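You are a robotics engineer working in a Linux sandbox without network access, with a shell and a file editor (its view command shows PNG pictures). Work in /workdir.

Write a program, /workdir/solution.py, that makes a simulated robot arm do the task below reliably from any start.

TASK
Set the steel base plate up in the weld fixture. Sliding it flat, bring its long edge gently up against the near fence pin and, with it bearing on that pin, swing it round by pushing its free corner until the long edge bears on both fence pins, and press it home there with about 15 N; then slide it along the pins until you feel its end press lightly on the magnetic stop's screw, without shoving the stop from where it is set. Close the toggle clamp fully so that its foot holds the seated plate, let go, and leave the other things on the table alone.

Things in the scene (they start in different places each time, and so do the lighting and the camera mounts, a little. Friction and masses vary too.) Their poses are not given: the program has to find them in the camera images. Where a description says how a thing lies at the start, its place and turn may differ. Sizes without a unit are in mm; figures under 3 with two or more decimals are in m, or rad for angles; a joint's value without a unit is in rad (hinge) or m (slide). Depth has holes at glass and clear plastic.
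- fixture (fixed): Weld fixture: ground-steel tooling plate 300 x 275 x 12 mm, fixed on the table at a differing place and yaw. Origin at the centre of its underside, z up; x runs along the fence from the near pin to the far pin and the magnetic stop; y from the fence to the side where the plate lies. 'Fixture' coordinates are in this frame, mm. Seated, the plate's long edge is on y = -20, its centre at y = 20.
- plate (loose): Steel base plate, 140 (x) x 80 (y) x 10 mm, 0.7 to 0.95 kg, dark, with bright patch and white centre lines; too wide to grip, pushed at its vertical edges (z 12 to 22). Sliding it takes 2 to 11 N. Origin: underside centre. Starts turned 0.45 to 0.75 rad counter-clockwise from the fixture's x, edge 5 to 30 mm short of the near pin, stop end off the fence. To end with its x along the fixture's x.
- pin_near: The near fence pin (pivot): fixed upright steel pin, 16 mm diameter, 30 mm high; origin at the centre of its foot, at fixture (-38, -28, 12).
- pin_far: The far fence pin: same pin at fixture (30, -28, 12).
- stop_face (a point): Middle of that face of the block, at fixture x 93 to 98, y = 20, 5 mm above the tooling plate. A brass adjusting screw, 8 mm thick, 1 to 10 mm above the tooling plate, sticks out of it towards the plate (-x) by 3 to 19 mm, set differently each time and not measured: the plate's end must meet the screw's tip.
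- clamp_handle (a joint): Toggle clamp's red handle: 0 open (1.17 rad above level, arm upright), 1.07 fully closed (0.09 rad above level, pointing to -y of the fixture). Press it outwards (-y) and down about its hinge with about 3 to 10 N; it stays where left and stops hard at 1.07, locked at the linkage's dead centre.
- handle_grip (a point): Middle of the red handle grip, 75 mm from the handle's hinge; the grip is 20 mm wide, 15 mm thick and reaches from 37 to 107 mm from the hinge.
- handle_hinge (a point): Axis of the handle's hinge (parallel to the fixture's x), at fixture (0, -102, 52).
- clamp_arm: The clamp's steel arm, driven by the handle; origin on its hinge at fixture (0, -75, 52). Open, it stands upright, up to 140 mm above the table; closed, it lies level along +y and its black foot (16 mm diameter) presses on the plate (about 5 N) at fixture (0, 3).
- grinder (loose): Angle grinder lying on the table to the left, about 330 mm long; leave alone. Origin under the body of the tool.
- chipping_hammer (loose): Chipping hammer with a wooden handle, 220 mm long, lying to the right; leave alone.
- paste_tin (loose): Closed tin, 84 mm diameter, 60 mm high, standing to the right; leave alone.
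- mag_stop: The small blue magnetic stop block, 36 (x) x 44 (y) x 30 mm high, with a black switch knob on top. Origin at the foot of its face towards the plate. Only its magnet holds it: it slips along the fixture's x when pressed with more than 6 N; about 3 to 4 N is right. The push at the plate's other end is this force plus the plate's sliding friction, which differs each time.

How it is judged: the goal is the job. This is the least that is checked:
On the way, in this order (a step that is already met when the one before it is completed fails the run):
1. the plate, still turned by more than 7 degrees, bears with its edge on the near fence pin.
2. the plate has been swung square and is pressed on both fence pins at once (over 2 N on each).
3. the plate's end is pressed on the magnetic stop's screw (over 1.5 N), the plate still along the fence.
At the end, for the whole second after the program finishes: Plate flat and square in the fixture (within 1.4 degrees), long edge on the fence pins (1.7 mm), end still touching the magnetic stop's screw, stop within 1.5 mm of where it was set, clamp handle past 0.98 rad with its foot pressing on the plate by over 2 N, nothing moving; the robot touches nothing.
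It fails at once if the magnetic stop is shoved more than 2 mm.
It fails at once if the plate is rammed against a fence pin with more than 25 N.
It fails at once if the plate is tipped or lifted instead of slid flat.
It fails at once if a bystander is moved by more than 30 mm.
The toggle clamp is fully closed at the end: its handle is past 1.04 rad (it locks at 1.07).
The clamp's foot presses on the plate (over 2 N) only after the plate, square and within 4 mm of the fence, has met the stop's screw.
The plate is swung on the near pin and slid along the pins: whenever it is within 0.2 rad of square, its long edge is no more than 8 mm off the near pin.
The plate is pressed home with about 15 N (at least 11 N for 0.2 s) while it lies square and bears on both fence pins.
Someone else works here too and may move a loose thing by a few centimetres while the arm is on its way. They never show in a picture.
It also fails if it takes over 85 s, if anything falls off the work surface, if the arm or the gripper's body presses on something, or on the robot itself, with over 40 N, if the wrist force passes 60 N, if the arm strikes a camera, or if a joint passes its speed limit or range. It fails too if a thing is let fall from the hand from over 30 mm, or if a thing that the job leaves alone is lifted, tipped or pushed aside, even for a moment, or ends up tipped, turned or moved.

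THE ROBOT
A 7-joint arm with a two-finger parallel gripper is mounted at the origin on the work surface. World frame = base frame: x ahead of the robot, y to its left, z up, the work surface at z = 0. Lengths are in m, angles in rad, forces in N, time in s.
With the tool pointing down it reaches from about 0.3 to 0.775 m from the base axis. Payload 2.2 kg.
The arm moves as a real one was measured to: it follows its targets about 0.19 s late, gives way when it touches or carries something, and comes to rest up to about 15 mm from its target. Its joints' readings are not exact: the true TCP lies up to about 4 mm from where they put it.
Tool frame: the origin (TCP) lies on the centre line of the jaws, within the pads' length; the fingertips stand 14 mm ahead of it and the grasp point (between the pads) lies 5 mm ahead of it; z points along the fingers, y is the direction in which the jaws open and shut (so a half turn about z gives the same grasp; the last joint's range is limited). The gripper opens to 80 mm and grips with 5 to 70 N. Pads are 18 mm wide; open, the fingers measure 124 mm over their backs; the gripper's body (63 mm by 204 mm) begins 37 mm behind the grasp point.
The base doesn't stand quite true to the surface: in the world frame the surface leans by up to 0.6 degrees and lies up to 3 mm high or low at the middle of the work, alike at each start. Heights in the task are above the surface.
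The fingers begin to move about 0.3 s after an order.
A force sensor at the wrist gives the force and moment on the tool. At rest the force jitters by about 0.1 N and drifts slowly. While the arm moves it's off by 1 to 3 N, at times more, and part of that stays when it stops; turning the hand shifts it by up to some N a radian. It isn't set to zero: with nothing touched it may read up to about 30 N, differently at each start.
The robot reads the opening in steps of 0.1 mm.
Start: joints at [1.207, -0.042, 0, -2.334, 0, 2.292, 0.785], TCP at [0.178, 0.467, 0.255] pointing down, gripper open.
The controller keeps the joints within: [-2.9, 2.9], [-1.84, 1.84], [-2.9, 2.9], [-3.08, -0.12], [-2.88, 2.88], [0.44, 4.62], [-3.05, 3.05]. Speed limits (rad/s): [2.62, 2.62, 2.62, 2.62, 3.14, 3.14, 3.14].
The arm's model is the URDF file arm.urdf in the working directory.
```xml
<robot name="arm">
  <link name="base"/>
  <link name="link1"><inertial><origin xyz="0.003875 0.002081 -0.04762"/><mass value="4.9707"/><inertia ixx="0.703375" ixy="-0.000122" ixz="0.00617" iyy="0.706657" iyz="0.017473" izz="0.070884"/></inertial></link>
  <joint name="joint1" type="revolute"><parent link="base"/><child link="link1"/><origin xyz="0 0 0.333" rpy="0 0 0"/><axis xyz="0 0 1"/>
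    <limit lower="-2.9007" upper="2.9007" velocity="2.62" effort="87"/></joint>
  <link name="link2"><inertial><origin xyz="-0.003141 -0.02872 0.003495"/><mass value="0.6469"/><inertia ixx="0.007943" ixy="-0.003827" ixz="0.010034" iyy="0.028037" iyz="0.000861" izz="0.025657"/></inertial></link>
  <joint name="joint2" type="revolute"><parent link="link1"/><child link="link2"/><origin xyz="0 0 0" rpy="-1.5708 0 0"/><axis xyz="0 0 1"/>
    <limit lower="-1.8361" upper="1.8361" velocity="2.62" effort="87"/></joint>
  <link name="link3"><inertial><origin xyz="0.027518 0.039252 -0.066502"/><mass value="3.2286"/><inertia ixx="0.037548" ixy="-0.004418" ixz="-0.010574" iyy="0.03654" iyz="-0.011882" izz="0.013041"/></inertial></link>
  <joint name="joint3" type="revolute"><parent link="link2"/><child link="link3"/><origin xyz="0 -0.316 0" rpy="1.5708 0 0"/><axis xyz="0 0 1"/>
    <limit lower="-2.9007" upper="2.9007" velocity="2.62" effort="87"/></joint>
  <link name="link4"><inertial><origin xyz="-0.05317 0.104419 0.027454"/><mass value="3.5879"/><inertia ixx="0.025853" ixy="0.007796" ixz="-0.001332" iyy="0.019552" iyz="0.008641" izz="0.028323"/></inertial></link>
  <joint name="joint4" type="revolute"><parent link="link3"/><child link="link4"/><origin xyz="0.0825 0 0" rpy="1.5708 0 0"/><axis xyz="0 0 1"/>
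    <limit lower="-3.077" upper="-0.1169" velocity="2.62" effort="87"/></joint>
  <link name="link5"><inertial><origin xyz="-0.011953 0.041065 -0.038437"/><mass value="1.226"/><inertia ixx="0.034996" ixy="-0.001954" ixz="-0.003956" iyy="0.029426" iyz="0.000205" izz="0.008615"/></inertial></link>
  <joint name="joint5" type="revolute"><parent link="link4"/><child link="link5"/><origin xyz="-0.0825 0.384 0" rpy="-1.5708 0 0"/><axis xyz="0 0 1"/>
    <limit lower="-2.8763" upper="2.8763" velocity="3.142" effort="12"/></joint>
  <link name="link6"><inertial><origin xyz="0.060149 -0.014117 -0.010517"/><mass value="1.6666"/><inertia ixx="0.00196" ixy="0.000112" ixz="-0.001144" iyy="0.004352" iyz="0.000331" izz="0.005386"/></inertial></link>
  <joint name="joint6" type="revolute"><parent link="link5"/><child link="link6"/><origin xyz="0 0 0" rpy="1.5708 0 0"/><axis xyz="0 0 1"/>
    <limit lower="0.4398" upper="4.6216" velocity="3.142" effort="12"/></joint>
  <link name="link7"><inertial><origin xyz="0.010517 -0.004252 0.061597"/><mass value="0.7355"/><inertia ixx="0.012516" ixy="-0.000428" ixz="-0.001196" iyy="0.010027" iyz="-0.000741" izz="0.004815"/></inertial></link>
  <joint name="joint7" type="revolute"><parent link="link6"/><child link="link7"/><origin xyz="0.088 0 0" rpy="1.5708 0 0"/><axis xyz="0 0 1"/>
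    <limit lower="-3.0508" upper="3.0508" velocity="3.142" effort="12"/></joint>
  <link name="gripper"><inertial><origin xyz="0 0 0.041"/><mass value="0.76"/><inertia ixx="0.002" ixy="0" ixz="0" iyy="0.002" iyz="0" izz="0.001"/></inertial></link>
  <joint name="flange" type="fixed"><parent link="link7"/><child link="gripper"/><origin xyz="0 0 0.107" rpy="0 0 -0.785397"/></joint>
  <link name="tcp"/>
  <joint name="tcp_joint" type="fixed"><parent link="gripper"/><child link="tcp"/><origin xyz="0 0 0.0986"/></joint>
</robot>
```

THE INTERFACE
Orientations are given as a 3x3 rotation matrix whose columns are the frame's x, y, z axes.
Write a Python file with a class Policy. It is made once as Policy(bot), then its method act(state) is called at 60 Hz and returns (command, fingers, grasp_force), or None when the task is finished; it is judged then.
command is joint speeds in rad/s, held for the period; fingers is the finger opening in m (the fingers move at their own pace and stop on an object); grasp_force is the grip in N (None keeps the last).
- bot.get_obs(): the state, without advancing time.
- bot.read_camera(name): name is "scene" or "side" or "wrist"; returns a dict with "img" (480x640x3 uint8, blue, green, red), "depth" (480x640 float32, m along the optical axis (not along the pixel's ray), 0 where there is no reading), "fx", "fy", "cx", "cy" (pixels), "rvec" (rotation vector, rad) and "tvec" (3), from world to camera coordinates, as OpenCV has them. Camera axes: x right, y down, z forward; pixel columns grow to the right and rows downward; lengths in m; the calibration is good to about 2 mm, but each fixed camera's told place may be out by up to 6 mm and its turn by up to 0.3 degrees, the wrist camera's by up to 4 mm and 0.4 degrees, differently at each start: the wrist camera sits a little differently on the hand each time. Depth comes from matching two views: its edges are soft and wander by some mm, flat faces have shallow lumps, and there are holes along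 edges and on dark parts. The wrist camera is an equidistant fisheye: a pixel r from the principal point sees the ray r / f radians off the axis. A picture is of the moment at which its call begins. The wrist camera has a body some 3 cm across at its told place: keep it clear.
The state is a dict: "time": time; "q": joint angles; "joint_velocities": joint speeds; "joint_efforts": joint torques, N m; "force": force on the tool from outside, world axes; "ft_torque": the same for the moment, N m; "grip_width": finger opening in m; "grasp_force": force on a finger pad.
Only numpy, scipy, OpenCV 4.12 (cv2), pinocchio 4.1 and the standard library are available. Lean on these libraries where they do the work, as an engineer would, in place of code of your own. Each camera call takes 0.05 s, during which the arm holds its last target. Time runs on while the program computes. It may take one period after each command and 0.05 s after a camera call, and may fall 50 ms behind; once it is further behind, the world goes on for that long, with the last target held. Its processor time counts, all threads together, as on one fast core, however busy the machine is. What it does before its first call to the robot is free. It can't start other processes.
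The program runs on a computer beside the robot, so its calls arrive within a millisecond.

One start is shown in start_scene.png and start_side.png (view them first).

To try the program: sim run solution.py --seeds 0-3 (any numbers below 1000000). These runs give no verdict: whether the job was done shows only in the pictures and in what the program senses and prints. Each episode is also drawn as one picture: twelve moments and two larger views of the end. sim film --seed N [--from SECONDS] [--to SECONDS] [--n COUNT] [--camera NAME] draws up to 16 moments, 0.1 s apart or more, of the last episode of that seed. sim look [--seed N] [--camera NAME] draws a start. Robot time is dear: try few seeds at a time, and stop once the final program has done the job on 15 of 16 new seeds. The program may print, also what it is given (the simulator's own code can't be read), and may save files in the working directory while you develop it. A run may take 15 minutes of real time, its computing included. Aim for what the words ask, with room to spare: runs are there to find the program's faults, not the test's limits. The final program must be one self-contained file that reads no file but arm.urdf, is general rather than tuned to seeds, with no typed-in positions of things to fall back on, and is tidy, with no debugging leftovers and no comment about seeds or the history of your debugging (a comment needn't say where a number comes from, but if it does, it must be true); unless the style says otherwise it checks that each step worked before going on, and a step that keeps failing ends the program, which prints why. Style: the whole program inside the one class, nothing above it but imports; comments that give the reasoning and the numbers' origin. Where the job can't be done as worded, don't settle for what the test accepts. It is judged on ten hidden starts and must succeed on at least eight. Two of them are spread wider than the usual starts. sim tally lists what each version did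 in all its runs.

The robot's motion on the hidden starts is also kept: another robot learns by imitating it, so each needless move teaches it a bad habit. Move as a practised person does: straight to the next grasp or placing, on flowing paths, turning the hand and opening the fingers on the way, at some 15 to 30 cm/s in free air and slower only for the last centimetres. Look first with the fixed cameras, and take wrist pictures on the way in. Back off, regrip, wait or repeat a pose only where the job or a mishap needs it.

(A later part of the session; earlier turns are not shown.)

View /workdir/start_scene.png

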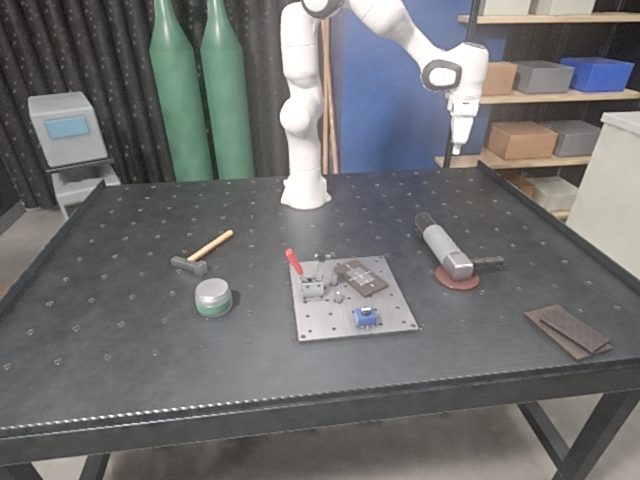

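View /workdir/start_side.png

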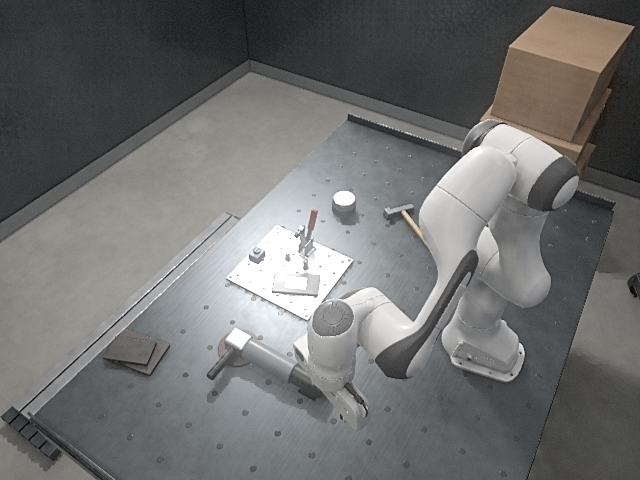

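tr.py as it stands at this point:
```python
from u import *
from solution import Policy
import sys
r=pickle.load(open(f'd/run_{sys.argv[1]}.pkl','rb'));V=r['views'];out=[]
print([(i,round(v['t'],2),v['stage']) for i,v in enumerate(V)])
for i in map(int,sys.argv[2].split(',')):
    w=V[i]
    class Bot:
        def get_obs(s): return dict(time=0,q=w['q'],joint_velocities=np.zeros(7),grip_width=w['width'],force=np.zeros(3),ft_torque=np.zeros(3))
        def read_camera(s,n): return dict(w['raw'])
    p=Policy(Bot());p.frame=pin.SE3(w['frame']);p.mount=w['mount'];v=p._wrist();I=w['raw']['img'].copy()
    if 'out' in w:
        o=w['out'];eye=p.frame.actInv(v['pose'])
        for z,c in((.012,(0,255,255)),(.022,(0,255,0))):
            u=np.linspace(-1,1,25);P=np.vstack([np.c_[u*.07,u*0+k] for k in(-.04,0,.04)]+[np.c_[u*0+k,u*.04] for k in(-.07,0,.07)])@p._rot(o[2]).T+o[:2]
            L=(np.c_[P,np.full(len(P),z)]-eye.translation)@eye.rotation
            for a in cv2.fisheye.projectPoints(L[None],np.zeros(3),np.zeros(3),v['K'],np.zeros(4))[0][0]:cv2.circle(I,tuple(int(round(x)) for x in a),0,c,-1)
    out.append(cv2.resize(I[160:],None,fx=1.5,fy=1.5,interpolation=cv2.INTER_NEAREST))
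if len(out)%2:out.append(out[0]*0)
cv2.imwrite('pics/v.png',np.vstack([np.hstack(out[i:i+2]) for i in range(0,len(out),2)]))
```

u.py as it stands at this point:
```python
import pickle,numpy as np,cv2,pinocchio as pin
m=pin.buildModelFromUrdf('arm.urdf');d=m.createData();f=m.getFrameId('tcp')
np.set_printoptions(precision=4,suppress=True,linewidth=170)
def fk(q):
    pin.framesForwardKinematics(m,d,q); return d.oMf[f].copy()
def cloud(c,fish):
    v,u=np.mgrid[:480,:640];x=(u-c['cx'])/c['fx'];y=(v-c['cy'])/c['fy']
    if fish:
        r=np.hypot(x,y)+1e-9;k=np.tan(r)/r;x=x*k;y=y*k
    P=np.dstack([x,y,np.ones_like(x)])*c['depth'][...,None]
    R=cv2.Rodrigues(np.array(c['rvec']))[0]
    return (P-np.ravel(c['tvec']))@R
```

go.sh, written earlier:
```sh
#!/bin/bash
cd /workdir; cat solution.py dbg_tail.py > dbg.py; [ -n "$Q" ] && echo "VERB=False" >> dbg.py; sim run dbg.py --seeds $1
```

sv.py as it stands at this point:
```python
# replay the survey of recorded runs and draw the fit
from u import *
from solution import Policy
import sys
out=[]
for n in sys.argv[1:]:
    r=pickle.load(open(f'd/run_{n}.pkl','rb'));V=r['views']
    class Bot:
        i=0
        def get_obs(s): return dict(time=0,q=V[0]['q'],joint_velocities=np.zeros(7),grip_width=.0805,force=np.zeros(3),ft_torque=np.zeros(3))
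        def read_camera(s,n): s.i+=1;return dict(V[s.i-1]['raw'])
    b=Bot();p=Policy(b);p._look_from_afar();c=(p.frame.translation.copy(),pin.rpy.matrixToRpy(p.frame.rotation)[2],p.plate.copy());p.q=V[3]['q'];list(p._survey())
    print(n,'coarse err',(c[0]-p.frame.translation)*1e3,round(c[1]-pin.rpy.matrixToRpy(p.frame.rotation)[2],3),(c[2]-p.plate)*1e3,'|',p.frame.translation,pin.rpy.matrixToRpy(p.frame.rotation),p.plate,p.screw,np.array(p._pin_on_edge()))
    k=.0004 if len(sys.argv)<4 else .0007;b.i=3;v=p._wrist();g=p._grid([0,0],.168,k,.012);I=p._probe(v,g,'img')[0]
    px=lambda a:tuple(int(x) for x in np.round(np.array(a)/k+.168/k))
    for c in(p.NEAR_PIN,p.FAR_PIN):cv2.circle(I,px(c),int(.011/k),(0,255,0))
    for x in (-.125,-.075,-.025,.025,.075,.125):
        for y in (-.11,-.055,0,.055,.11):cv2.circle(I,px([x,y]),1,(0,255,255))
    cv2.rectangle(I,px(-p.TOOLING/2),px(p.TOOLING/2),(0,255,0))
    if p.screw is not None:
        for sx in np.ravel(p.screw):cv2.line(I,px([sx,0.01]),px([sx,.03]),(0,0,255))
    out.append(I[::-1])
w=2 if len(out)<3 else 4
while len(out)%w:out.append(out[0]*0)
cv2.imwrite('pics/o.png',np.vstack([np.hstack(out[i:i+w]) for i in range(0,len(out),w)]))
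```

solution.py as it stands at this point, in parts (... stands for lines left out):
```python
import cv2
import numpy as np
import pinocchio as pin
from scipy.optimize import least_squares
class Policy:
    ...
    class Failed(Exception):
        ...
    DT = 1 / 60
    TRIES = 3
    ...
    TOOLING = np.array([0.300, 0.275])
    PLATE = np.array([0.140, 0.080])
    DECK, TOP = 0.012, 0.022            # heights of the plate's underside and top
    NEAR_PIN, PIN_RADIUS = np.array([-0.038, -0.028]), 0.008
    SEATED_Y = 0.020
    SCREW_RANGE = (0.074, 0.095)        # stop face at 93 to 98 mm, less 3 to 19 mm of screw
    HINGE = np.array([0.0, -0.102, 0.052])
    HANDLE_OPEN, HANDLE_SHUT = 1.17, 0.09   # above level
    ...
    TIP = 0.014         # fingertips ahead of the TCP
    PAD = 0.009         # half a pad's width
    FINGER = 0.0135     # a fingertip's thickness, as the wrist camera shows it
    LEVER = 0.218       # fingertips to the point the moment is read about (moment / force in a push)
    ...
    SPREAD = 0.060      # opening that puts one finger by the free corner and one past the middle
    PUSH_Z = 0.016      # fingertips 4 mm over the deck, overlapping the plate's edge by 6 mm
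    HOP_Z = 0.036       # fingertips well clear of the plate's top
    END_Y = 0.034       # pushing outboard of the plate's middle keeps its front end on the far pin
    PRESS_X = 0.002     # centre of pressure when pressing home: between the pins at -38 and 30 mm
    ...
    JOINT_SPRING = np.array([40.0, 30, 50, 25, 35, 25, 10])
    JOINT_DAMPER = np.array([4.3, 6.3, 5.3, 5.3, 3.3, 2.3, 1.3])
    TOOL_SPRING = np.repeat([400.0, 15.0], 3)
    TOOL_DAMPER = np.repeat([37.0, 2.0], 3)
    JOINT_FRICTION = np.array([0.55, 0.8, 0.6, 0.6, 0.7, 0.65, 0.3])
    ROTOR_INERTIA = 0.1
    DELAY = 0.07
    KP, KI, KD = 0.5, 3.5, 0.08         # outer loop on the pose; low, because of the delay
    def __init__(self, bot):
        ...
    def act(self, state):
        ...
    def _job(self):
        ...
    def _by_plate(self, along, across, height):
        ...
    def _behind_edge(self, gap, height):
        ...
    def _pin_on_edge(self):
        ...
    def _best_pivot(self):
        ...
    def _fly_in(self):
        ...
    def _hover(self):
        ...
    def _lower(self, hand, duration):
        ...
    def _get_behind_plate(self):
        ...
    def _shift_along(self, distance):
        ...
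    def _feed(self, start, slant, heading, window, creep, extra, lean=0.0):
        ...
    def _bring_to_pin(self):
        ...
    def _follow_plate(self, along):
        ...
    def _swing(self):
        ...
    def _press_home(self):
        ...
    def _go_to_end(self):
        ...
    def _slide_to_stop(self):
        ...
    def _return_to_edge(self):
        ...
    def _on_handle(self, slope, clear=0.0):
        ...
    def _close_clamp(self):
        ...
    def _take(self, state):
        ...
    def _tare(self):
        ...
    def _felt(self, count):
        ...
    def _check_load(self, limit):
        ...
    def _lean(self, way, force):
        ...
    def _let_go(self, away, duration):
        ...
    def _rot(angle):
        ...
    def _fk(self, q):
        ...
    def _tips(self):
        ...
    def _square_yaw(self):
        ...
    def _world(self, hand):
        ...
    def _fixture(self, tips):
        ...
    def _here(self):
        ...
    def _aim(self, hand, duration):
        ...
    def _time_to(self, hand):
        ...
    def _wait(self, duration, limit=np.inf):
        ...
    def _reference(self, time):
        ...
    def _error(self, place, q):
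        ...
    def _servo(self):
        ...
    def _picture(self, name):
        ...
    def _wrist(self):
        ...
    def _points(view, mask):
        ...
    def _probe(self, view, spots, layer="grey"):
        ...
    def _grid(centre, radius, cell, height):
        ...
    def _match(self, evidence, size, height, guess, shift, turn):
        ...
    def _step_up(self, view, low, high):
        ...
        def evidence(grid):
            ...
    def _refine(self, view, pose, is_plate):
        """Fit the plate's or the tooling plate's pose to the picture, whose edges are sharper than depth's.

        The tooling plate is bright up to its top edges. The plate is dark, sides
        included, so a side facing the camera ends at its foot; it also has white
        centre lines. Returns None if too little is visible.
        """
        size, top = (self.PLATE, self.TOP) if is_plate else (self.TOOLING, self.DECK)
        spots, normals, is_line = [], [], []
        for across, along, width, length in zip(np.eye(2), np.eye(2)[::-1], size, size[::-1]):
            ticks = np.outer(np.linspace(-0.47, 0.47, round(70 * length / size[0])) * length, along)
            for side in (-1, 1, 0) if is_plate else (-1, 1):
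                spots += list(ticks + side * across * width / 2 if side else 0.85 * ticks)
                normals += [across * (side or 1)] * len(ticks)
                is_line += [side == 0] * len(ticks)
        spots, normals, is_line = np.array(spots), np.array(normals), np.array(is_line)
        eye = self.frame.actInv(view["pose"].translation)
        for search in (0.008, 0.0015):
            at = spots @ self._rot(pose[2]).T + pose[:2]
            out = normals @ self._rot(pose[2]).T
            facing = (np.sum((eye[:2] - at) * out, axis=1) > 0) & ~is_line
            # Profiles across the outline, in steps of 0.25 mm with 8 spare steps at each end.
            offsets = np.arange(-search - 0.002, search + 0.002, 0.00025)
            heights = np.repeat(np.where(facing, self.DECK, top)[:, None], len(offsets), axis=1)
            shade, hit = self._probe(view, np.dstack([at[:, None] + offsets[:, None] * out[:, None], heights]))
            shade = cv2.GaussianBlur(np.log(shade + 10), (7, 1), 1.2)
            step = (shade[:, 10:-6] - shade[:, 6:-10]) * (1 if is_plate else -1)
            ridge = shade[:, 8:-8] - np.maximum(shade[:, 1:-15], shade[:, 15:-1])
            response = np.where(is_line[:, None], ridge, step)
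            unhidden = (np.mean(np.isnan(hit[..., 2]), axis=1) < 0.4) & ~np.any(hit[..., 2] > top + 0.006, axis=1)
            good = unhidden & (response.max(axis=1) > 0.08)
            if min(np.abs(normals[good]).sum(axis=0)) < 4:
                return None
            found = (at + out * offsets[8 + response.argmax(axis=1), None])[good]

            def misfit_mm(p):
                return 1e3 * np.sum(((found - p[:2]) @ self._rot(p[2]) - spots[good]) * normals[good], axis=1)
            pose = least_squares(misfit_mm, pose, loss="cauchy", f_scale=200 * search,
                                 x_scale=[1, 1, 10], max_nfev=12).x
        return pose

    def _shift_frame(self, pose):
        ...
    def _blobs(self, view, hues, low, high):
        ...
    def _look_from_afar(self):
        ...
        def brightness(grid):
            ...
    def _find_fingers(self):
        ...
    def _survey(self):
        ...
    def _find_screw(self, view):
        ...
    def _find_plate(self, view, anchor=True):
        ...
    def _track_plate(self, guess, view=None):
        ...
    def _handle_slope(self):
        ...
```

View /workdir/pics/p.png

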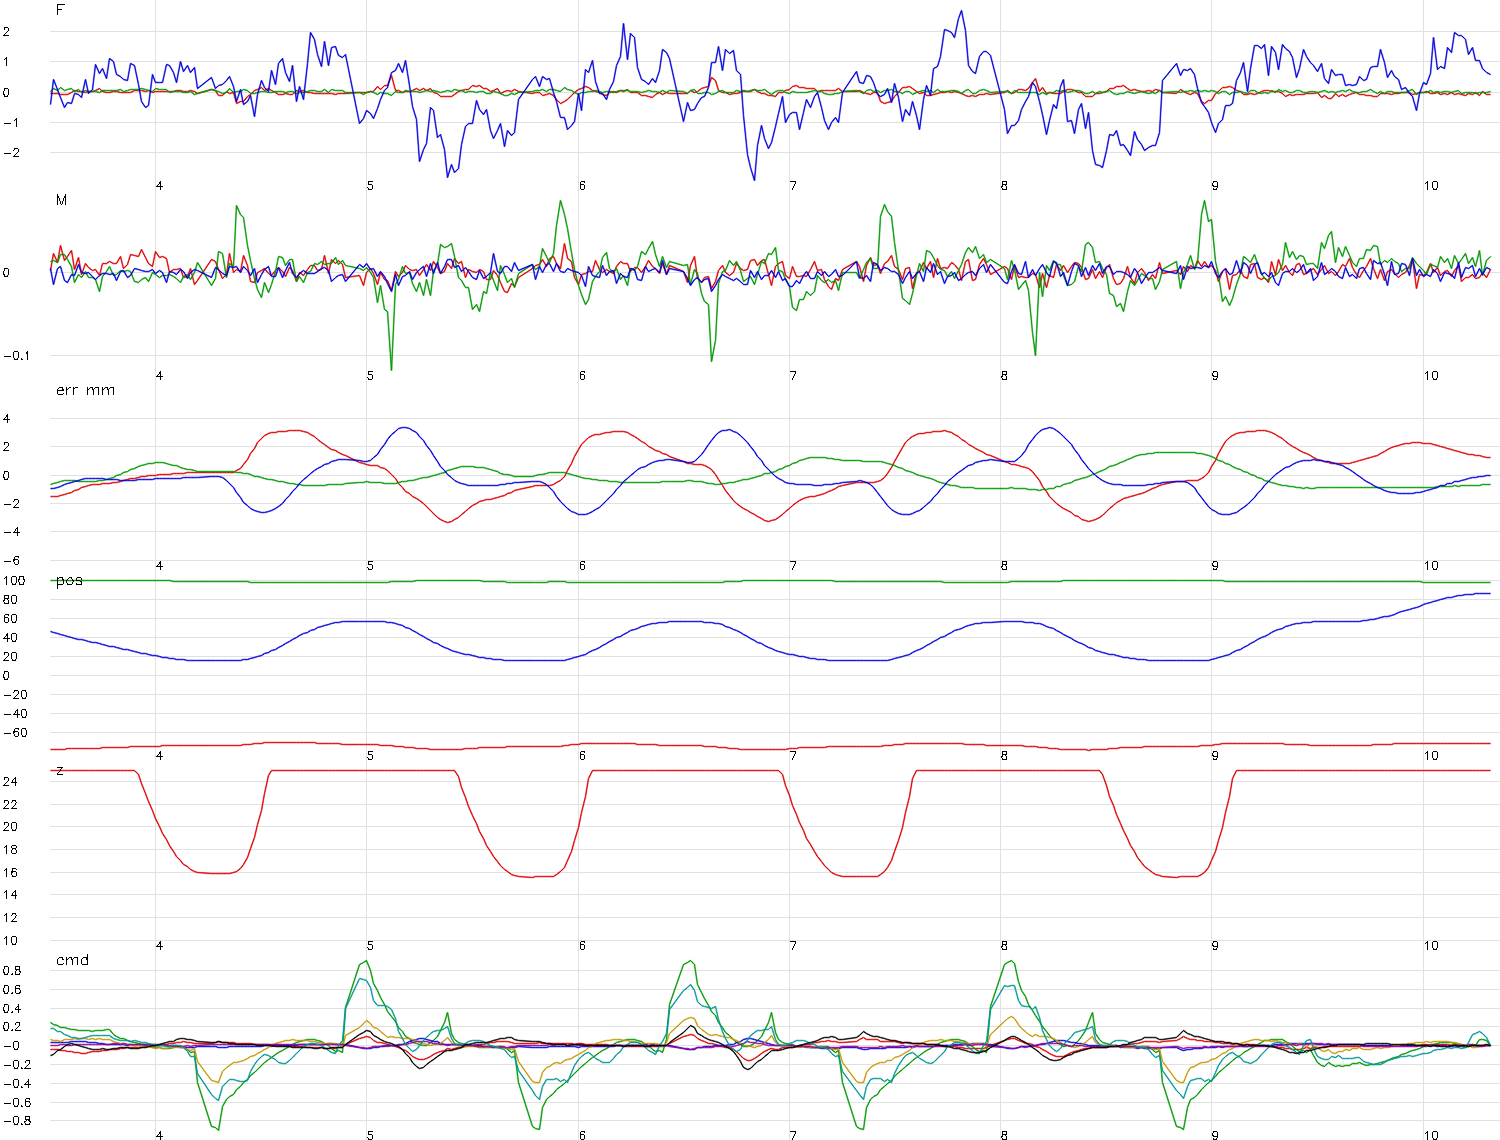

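```bash
cd /workdir; python3 tr.py 5 3,4,5,6
```

View /workdir/pics/v.png

```text
[(0, 0.0, 'init'), (1, 0.0, 'init'), (2, 0.0, 'init'), (3, 2.3, '_fly_in'), (4, 3.02, '_get_behind_plate'), (5, 3.38, '_get_behind_plate'), (6, 4.2, '_get_behind_plate'), (7, 4.9, '_get_behind_plate'), (8, 5.72, '_get_behind_plate'), (9, 6.43, '_get_behind_plate'), (10, 7.25, '_get_behind_plate'), (11, 7.95, '_get_behind_plate'), (12, 8.77, '_get_behind_plate'), (13, 10.32, 'end'), (14, 10.32, 'end'), (15, 10.32, 'end')]
```

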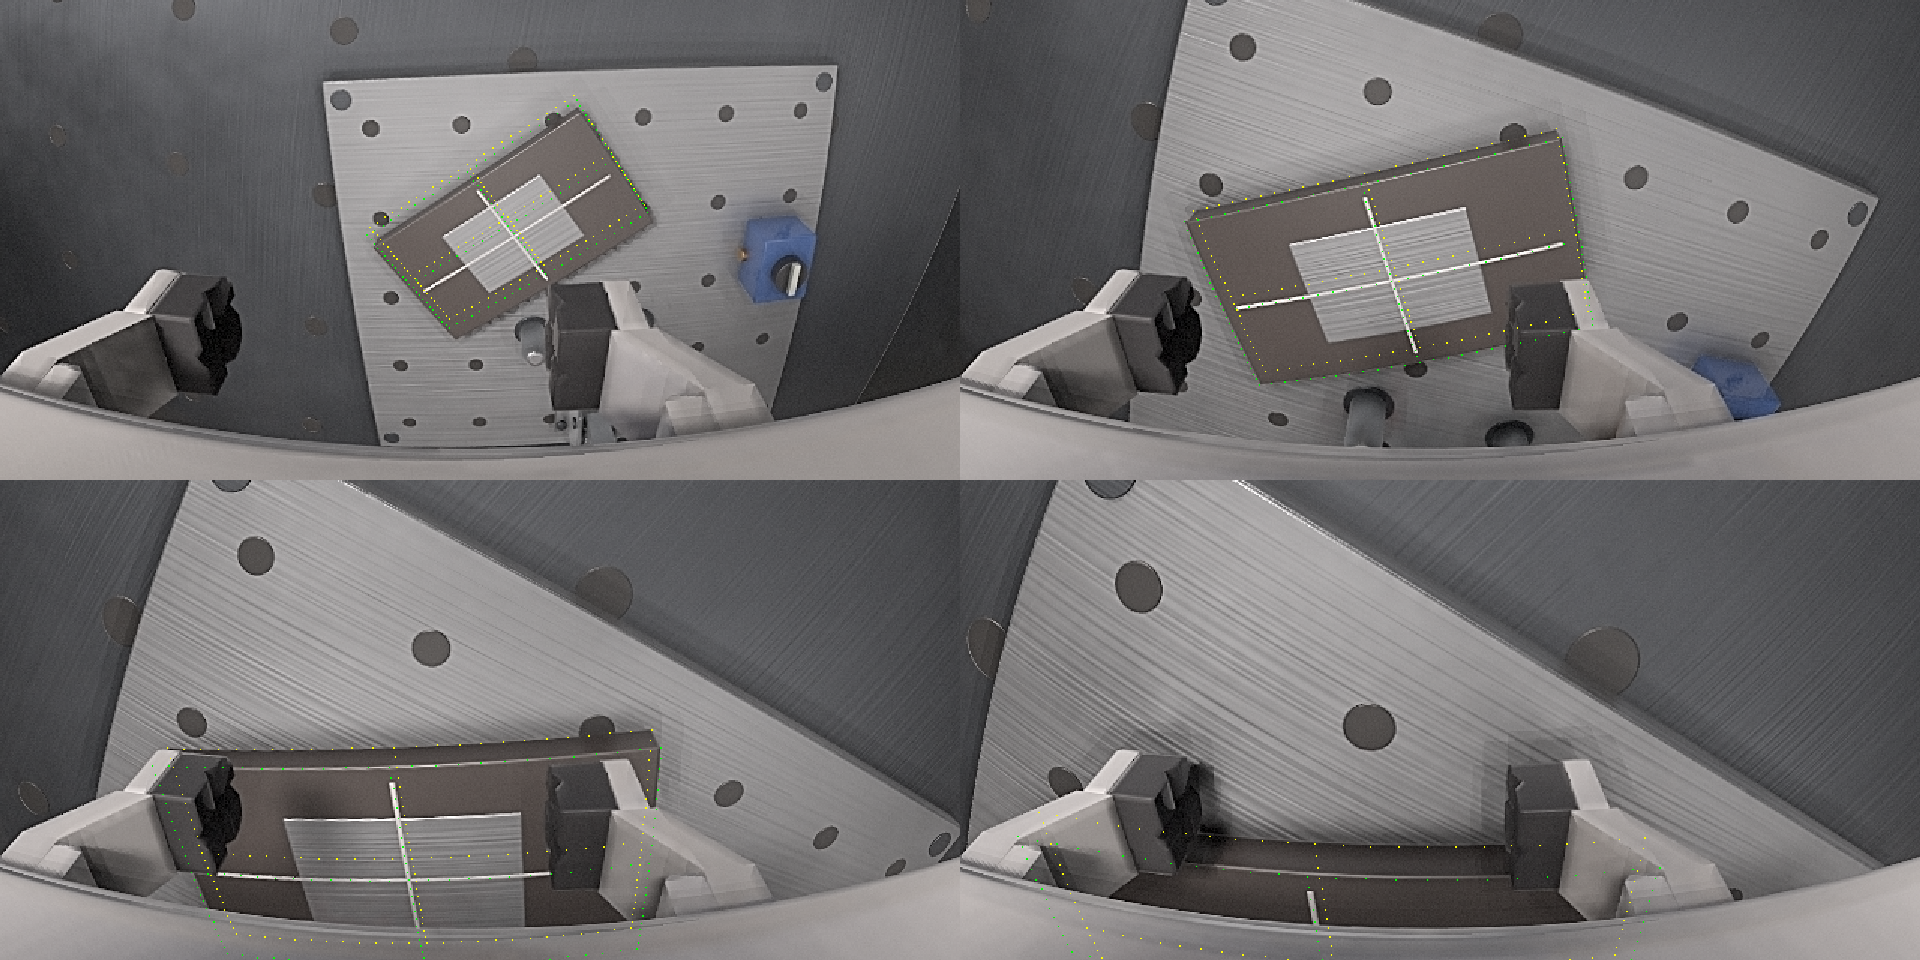

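```bash
cd /workdir; python3 - <<'E'
s=open('solution.py').read()
a='''            unhidden = (np.mean(np.isnan(hit[..., 2]), axis=1) < 0.4) & ~np.any(hit[..., 2] > top + 0.006, axis=1)
            good = unhidden & (response.max(axis=1) > 0.08)
            if min(np.abs(normals[good]).sum(axis=0)) < 4:
                return None
            found = (at + out * offsets[8 + response.argmax(axis=1), None])[good]
'''
b='''            # The hand hides much. Next to it depth is blurred or missing, but a white line is unmistakable.
            hidden = ~(hit[..., 2] < top + 0.006)
            response[cv2.blur(hidden.astype(np.float32), (17, 1))[:, 8:-8] > 0.4] = 0
            response = np.where(is_line[:, None] & (ridge > 0.6) & (hidden.mean(axis=1) < 0.9)[:, None], ridge, response)
            good = response.max(axis=1) > 0.08
            if min(np.abs(normals[good]).sum(axis=0)) < 3:
                return None
            found = (at + out * offsets[8 + response.argmax(axis=1), None])[good]
'''
assert a in s
import re
open('t1.py','w').write(s.replace(a,'''            k=is_line&(normals[:,0]>0)&(spots[:,1]>.018);print(np.c_[spots[k,1],response[k].max(1),np.isnan(hit[k,:,2]).mean(1),np.nanmedian(hit[k,:,2],1),np.nanmax(hit[k,:,2],1)])
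'''+a))
E
cat > t2.py <<'E'
from u import *
from t1 import Policy
w=pickle.load(open('d/run_5.pkl','rb'))['views'][6]
class Bot:
    def get_obs(s): return dict(time=0,q=w['q'],joint_velocities=np.zeros(7),grip_width=w['width'],force=np.zeros(3),ft_torque=np.zeros(3))
    def read_camera(s,n): return dict(w['raw'])
p=Policy(Bot());p.frame=pin.SE3(w['frame']);p.mount=w['mount'];print(p._track_plate(w['plate']))
E
python3 t2.py
```

```text
[[0.0188 0.0083 0.     0.0682 0.0695]
 [0.0205 0.0148 0.     0.0675 0.0685]
 [0.0221 0.0207 0.     0.0664 0.0676]
 [0.0238 0.1432 0.     0.065  0.0668]
 [0.0254 0.1535 0.275  0.0469 0.0603]
 [0.027  1.0072 0.     0.0225 0.032 ]
 [0.0287 0.9665 0.     0.0218 0.0231]
 [0.0303 0.9496 0.     0.0219 0.023 ]
 [0.032  0.9319 0.     0.0217 0.0228]]
False
```

```bash
cd /workdir; python3 - <<'E'
s=open('solution.py').read()
def rep(a,b):
    global s
    assert a in s,a
    s=s.replace(a,b)
rep('''            unhidden = (np.mean(np.isnan(hit[..., 2]), axis=1) < 0.4) & ~np.any(hit[..., 2] > top + 0.006, axis=1)
            good = unhidden & (response.max(axis=1) > 0.08)
            if min(np.abs(normals[good]).sum(axis=0)) < 4:
''','''            # Ignore what is within 2 mm of something taller, or where depth is mostly missing.
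            hidden = np.where(np.isnan(hit[..., 2]), 1, 8 * (hit[..., 2] > top + 0.006)).astype(np.float32)
            response[cv2.blur(hidden, (17, 1))[:, 8:-8] > 0.6] = 0
            good = response.max(axis=1) > 0.08
            if min(np.abs(normals[good]).sum(axis=0)) < 3:
''')
rep("0.85 * ticks","0.92 * ticks");rep("round(70 * length / size[0])","round(100 * length / size[0])")
open('solution.py','w').write(s)
E
cat > rt.py <<'E'
# re-track all recorded plate pictures with the present code
from u import *
from solution import Policy
import sys,time
for n in sys.argv[1:]:
  for i,w in enumerate(pickle.load(open(f'd/run_{n}.pkl','rb'))['views']):
    if 'out' not in w or i<4: continue
    class Bot:
        def get_obs(s): return dict(time=0,q=w['q'],joint_velocities=np.zeros(7),grip_width=w['width'],force=np.zeros(3),ft_torque=np.zeros(3))
        def read_camera(s,n): return dict(w['raw'])
    p=Policy(Bot());p.frame=pin.SE3(w['frame']);p.mount=w['mount'];res=[];t=time.time()
    for dlt in([0,0,0],[.004,.003,.03],[-.004,-.003,-.03]):
        p.frame=pin.SE3(w['frame']);p.plate=np.zeros(3);p._track_plate(w['out']+dlt);res.append(np.round((p.plate-w['out'])*1e3,1))
    print(n,i,w['stage'],*res,int((time.time()-t)*333),'ms')
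E
python3 rt.py 4 5; python3 sv.py 3 5;  ./go.sh 1; python3 pl.py 6 3.5
```

View /workdir/pics/p.png

```text
4 4 _reach_plate [-0.   0.   0.6] [-0.   0.   0.8] [-0.   0.   0.6] 24 ms
4 5 _reach_plate [ 0.  -0.   0.2] [ 0.  -0.   0.3] [ 0.  -0.  -0.1] 25 ms
4 6 _reach_plate [-0.2 -0.  -5.5] [-0.1 -0.  -0.4] [ -1.3  -0.1 -34.5] 27 ms
4 7 _bring_to_pin [-0.  -0.   0.5] [-0.  -0.  -0.4] [-0.  -0.  -0.7] 20 ms
4 8 _swing [-0.1  0.  -0.4] [-0.1  0.  -5.2] [-0.1  0.  -1.1] 23 ms
4 9 _swing [-0.2  0.  -8.1] [-0.2  0.  -8.9] [-0.1  0.  -5.1] 24 ms
4 10 _swing [ -1.3   0.4 -39. ] [ -1.5   0.4 -44.1] [ -1.6   0.4 -46.6] 21 ms
4 11 _swing [ -1.3   0.6 -38.9] [ -1.2   0.5 -37.2] [ -1.4   0.6 -42.7] 24 ms
4 12 _swing [ -1.1   0.9 -36.7] [ -1.2   0.8 -40. ] [ -1.    0.8 -34.5] 25 ms
4 13 _swing [-0.  -0.  -0.7] [-0.2  0.1 -7.5] [ 0.1 -0.   0.6] 23 ms
4 14 _swing [-0.1 -0.  -2. ] [-0.1 -0.  -1.3] [-0.1 -0.  -1.8] 21 ms
4 15 _press_home [-0.  -0.   0.6] [-0.  -0.  -0.5] [-0.1  0.  -0.7] 24 ms
4 16 _go_to_end [ 0.   0.  -0.3] [ 0.   0.  -0.4] [-0.   0.  -0.8] 50 ms
4 17 _slide_to_stop [ 0.  -0.  -0.4] [ 0.  -0.  -0.2] [ 0.   0.  -0.4] 48 ms
5 4 _get_behind_plate [-0.  0.  0.] [-0.   0.   0.6] [0. 0. 0.] 31 ms
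5 5 _get_behind_plate [-0.  -0.1  0.3] [-0.  -0.   0.9] [-0.  -0.   0.3] 14 ms
5 6 _get_behind_plate [-0.1  0.5  1.7] [-0.1  0.4  3.5] [-0.1  0.5  1.8] 18 ms
5 7 _get_behind_plate [-0.  -0.   0.1] [ 0.   0.  -0.4] [ 0.  -0.   0.1] 21 ms
5 8 _get_behind_plate [-0.1  0.5  1. ] [-0.   0.5  3.4] [-0.1  0.5  1.5] 22 ms
5 9 _get_behind_plate [0.1 0.  0.3] [0.  0.  0.4] [0.1 0.  0.2] 21 ms
5 10 _get_behind_plate [-0.1  0.5 -1. ] [-0.1  0.5 -1.3] [-0.1  0.5 -1.9] 18 ms
5 11 _get_behind_plate [ 0.1  0.  -0.6] [ 0.1 -0.  -0.4] [ 0.  -0.  -0.6] 19 ms
5 12 _get_behind_plate [-0.2  0.4 -4. ] [-0.   0.5  0.5] [-0.1  0.4 -2. ] 19 ms
3 coarse err [-12.2981   5.3958  -3.4635] 0.007 [ -2.0777   9.7258 -34.3767] | [ 0.6082 -0.0005  0.0035] [-0.0105 -0.0107 -0.236 ] [-0.0439  0.0503  0.6694] (np.float64(0.076), np.float64(0.081)) [-0.0439  0.0171]
seed 1: ran (23.26 s, 0.06 s of it while the program computed)
  peaks (forces smoothed over 0.04 s; joint_speed as a share of its limit): {'wrist_N': 17.72, 'joint_speed': 0.39}
  printed:
    0.15 _fly_in [-277.1  566.7  239.7 -581.5] drag 11.0 [74. 95.]
       2.37 plate True [-49.2  46.1 574. ] pin [-30.8  20.3] hand [-75.4 129.8 224.1 -18.8] z0 4.2 F [ 0.  -0.6 -1.2]
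    3.02 _get_behind_plate [-67.9  98.2 117.4 334.8] drag 11.0 [91. 96.]
       3.02 plate True [-49.7  48.4 575. ] pin [-31.8  22.5] hand [-67.9  98.1 118.2 334.8] z0 3.4 F [-0.  -0.4 -1.8]
       3.38 plate True [-49.1  46.8 574.4] pin [-31.3  20.8] hand [-75.3  98.8  59.  508.5] z0 3.1 F [ 0.  -0.5 -3.1]
       4.20 plate True [-49.2  46.6 578. ] pin [-31.4  20.6] hand [-73.3  98.5  16.1 575.8] z0 3.0 F [-0.  -0.   0.1]
    4.27 _bring_to_pin [-73.3  98.5  16.  575.7] drag 11.0 [91. 96.]
       6.30 plate True [-32.7  32.8 571.4] pin [-37.4   0.3] hand [-52.   78.8  15.9 576.2] z0 3.0 F [-5.9  3.7  3. ]
    6.30 _swing [-52.   78.8  15.9 576.2] drag 5.6 [91. 96.]
       7.02 plate True [-27.7  31.6 478.9] pin [-36.6   0.2] hand [-42.6  79.2  16.  480. ] z0 2.8 F [-5.2  3.8  2.5]
       7.73 plate True [-18.4  27.1 266.7] pin [-33.4  -0. ] hand [-22.9  76.9  15.9 265.9] z0 2.8 F [-2.5  2.3  1.5]
    8.77 _press_home [-5.7 69.2 16.  19.8] drag 5.6 [91. 96.]
    10.10 _go_to_end [-4.8 67.8 15.9  3.4] drag 5.6 [91. 96.]
       12.00 plate True [-13.9  21.3   6.8] pin [-24.5   1.2] hand [-108.1   34.4   17.    -1. ] z0 2.3 F [ 0.  -0.  -0.4]
    12.07 _slide_to_stop [-107.9   34.3   16.4   -1. ] drag 5.6 [91. 96.]
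       16.07 plate True [20.9 20.6 -6.7] pin [-58.5   1. ] hand [-65.5  33.8  14.8  -0. ] z0 2.3 F [ 0.3 -0.  -0.2]
    16.13 _close_clamp [-68.4  33.9  14.4   0.4] drag 6.5 [90.9 90.9]
       handle slope 0.094
    saved 6 mount [-1.9 -2.7 -0.3] frame [ 0.574 -0.029  0.002] [-0.018 -0.007  0.23 ]
seed 1 drawn, picture: /workdir/pics/film_7_1.png
1 run
Traceback (most recent call last):
  File "/workdir/sv.py", line 16, in <module>
    for c in(p.NEAR_PIN,p.FAR_PIN):cv2.circle(I,px(c),int(.011/k),(0,255,0))
                        ^^^^^^^^^
AttributeError: 'Policy' object has no attribute 'FAR_PIN'. Did you mean: 'NEAR_PIN'?
```

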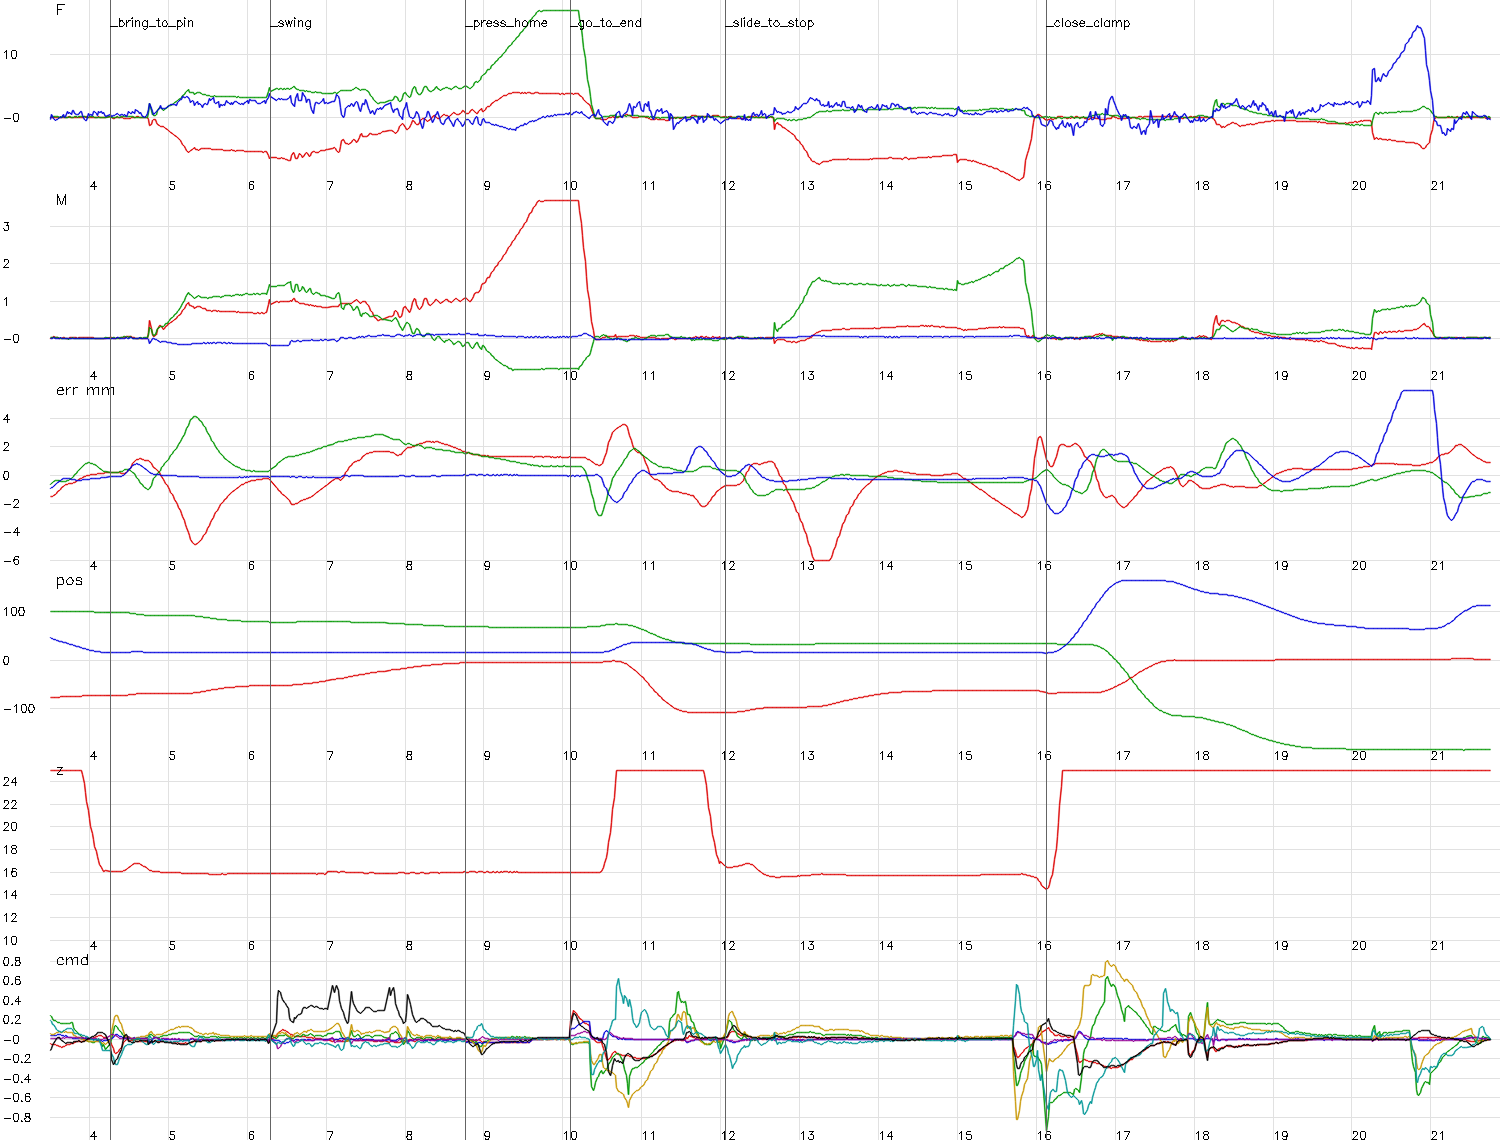

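```bash
cd /workdir; sed -i 's/p.FAR_PIN/[.03,-.028]/' sv.py; cat > holes.py <<'E'
from u import *
from solution import Policy
import sys
def mk(w):
    class Bot:
        def get_obs(s): return dict(time=0,q=w['q'],joint_velocities=np.zeros(7),grip_width=w['width'],force=np.zeros(3),ft_torque=np.zeros(3))
        def read_camera(s,n): return dict(w['raw'])
    p=Policy(Bot());p.frame=pin.SE3(w['frame']);p.mount=w['mount'];return p
if __name__=='__main__':
  out=[]
  for n in sys.argv[1:]:
    for w in pickle.load(open(f'd/run_{n}.pkl','rb'))['views']:
        if w['stage'] not in('_go_to_end','_slide_to_stop'):continue
        p=mk(w);v=p._wrist();g=p._grid([-.05,.07],.11,.00025,.012);S,H=p._probe(v,g)
        for x in(-.125,-.075,-.025,.025):
            for y in(.055,.11):
                k=np.hypot(g[...,0]-x,g[...,1]-y)<.009
                if np.nanmax(np.r_[H[k,2],0])>.015 or np.isnan(H[k,2]).mean()>.3:continue
                lo,hi=np.percentile(S[k],[10,70]);m_=k&(S<(lo*.7+hi*.3))
                if hi-lo>15:print('  hole',x,y,np.round((g[m_][:,:2].mean(0)-[x,y])*1e3,2),m_.sum())
        h=H[np.abs(H[...,2]-.012)<.003];print(n,w['stage'],w['out']*1e3,'tilt',np.linalg.lstsq(np.c_[h[:,:2],np.ones(len(h))],h[:,2],rcond=None)[0],'toolR',pin.rpy.matrixToRpy(fk(w['q']).rotation))
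        g=p._grid([-.05,.07],.11,.00025,.022);I=p._probe(v,g,'img')[0];o=w['out'];px=lambda a:tuple(int(x) for x in np.round(((p._rot(o[2])@a+o[:2])-[-.16,-.04])/.00025))
        for a,b in(([-.07,0],[.07,0]),([0,-.04],[0,.04]),([-.07,.04],[.07,.04]),([-.07,-.04],[-.07,.04])):cv2.line(I,px(a),px(b),(0,0,255))
        out.append(I[::-1])
  cv2.imwrite('pics/o.png',np.hstack(out[-2:]))
E
python3 holes.py 4 6
```

View /workdir/pics/o.png

```text
  hole -0.125 0.055 [-2.31  2.15] 1190
  hole -0.125 0.11 [-2.6   2.24] 1240
  hole -0.025 0.11 [-2.68  2.63] 1207
4 _go_to_end [-21.2672  22.886    6.6938] tilt [-0.0027  0.0016  0.0115] toolR [-3.1402  0.0031  1.3326]
  hole -0.125 0.055 [-2.39  1.41] 1199
  hole -0.075 0.055 [-2.29  1.76] 1176
  hole -0.075 0.11 [-2.46  1.9 ] 1213
  hole -0.025 0.11 [-2.35  2.07] 1202
  hole 0.025 0.11 [-2.44  2.24] 1182
4 _slide_to_stop [ 5.6391 22.374   2.1101] tilt [-0.0024  0.0014  0.0118] toolR [ 3.1302 -0.0047  1.3355]
  hole -0.125 0.055 [-1.19  0.58] 1185
  hole -0.125 0.11 [-1.52  0.33] 1243
  hole -0.075 0.11 [-1.62  0.56] 1194
  hole -0.025 0.11 [-1.86  0.8 ] 1195
6 _go_to_end [-13.8502  21.3189   6.8249] tilt [-0.0003  0.0022  0.0114] toolR [-3.1394 -0.0008  1.7996]
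  hole -0.125 0.055 [-1.21 -0.27] 1179
  hole -0.125 0.11 [-1.75 -0.27] 1253
  hole -0.075 0.055 [-1.34 -0.01] 1171
  hole -0.075 0.11 [-1.66 -0.04] 1221
  hole -0.025 0.11 [-1.52  0.2 ] 1192
  hole 0.025 0.11 [-1.56  0.43] 1176
6 _slide_to_stop [20.852  20.6033 -6.7368] tilt [-0.      0.002   0.0119] toolR [3.1392 0.0004 1.8006]
```

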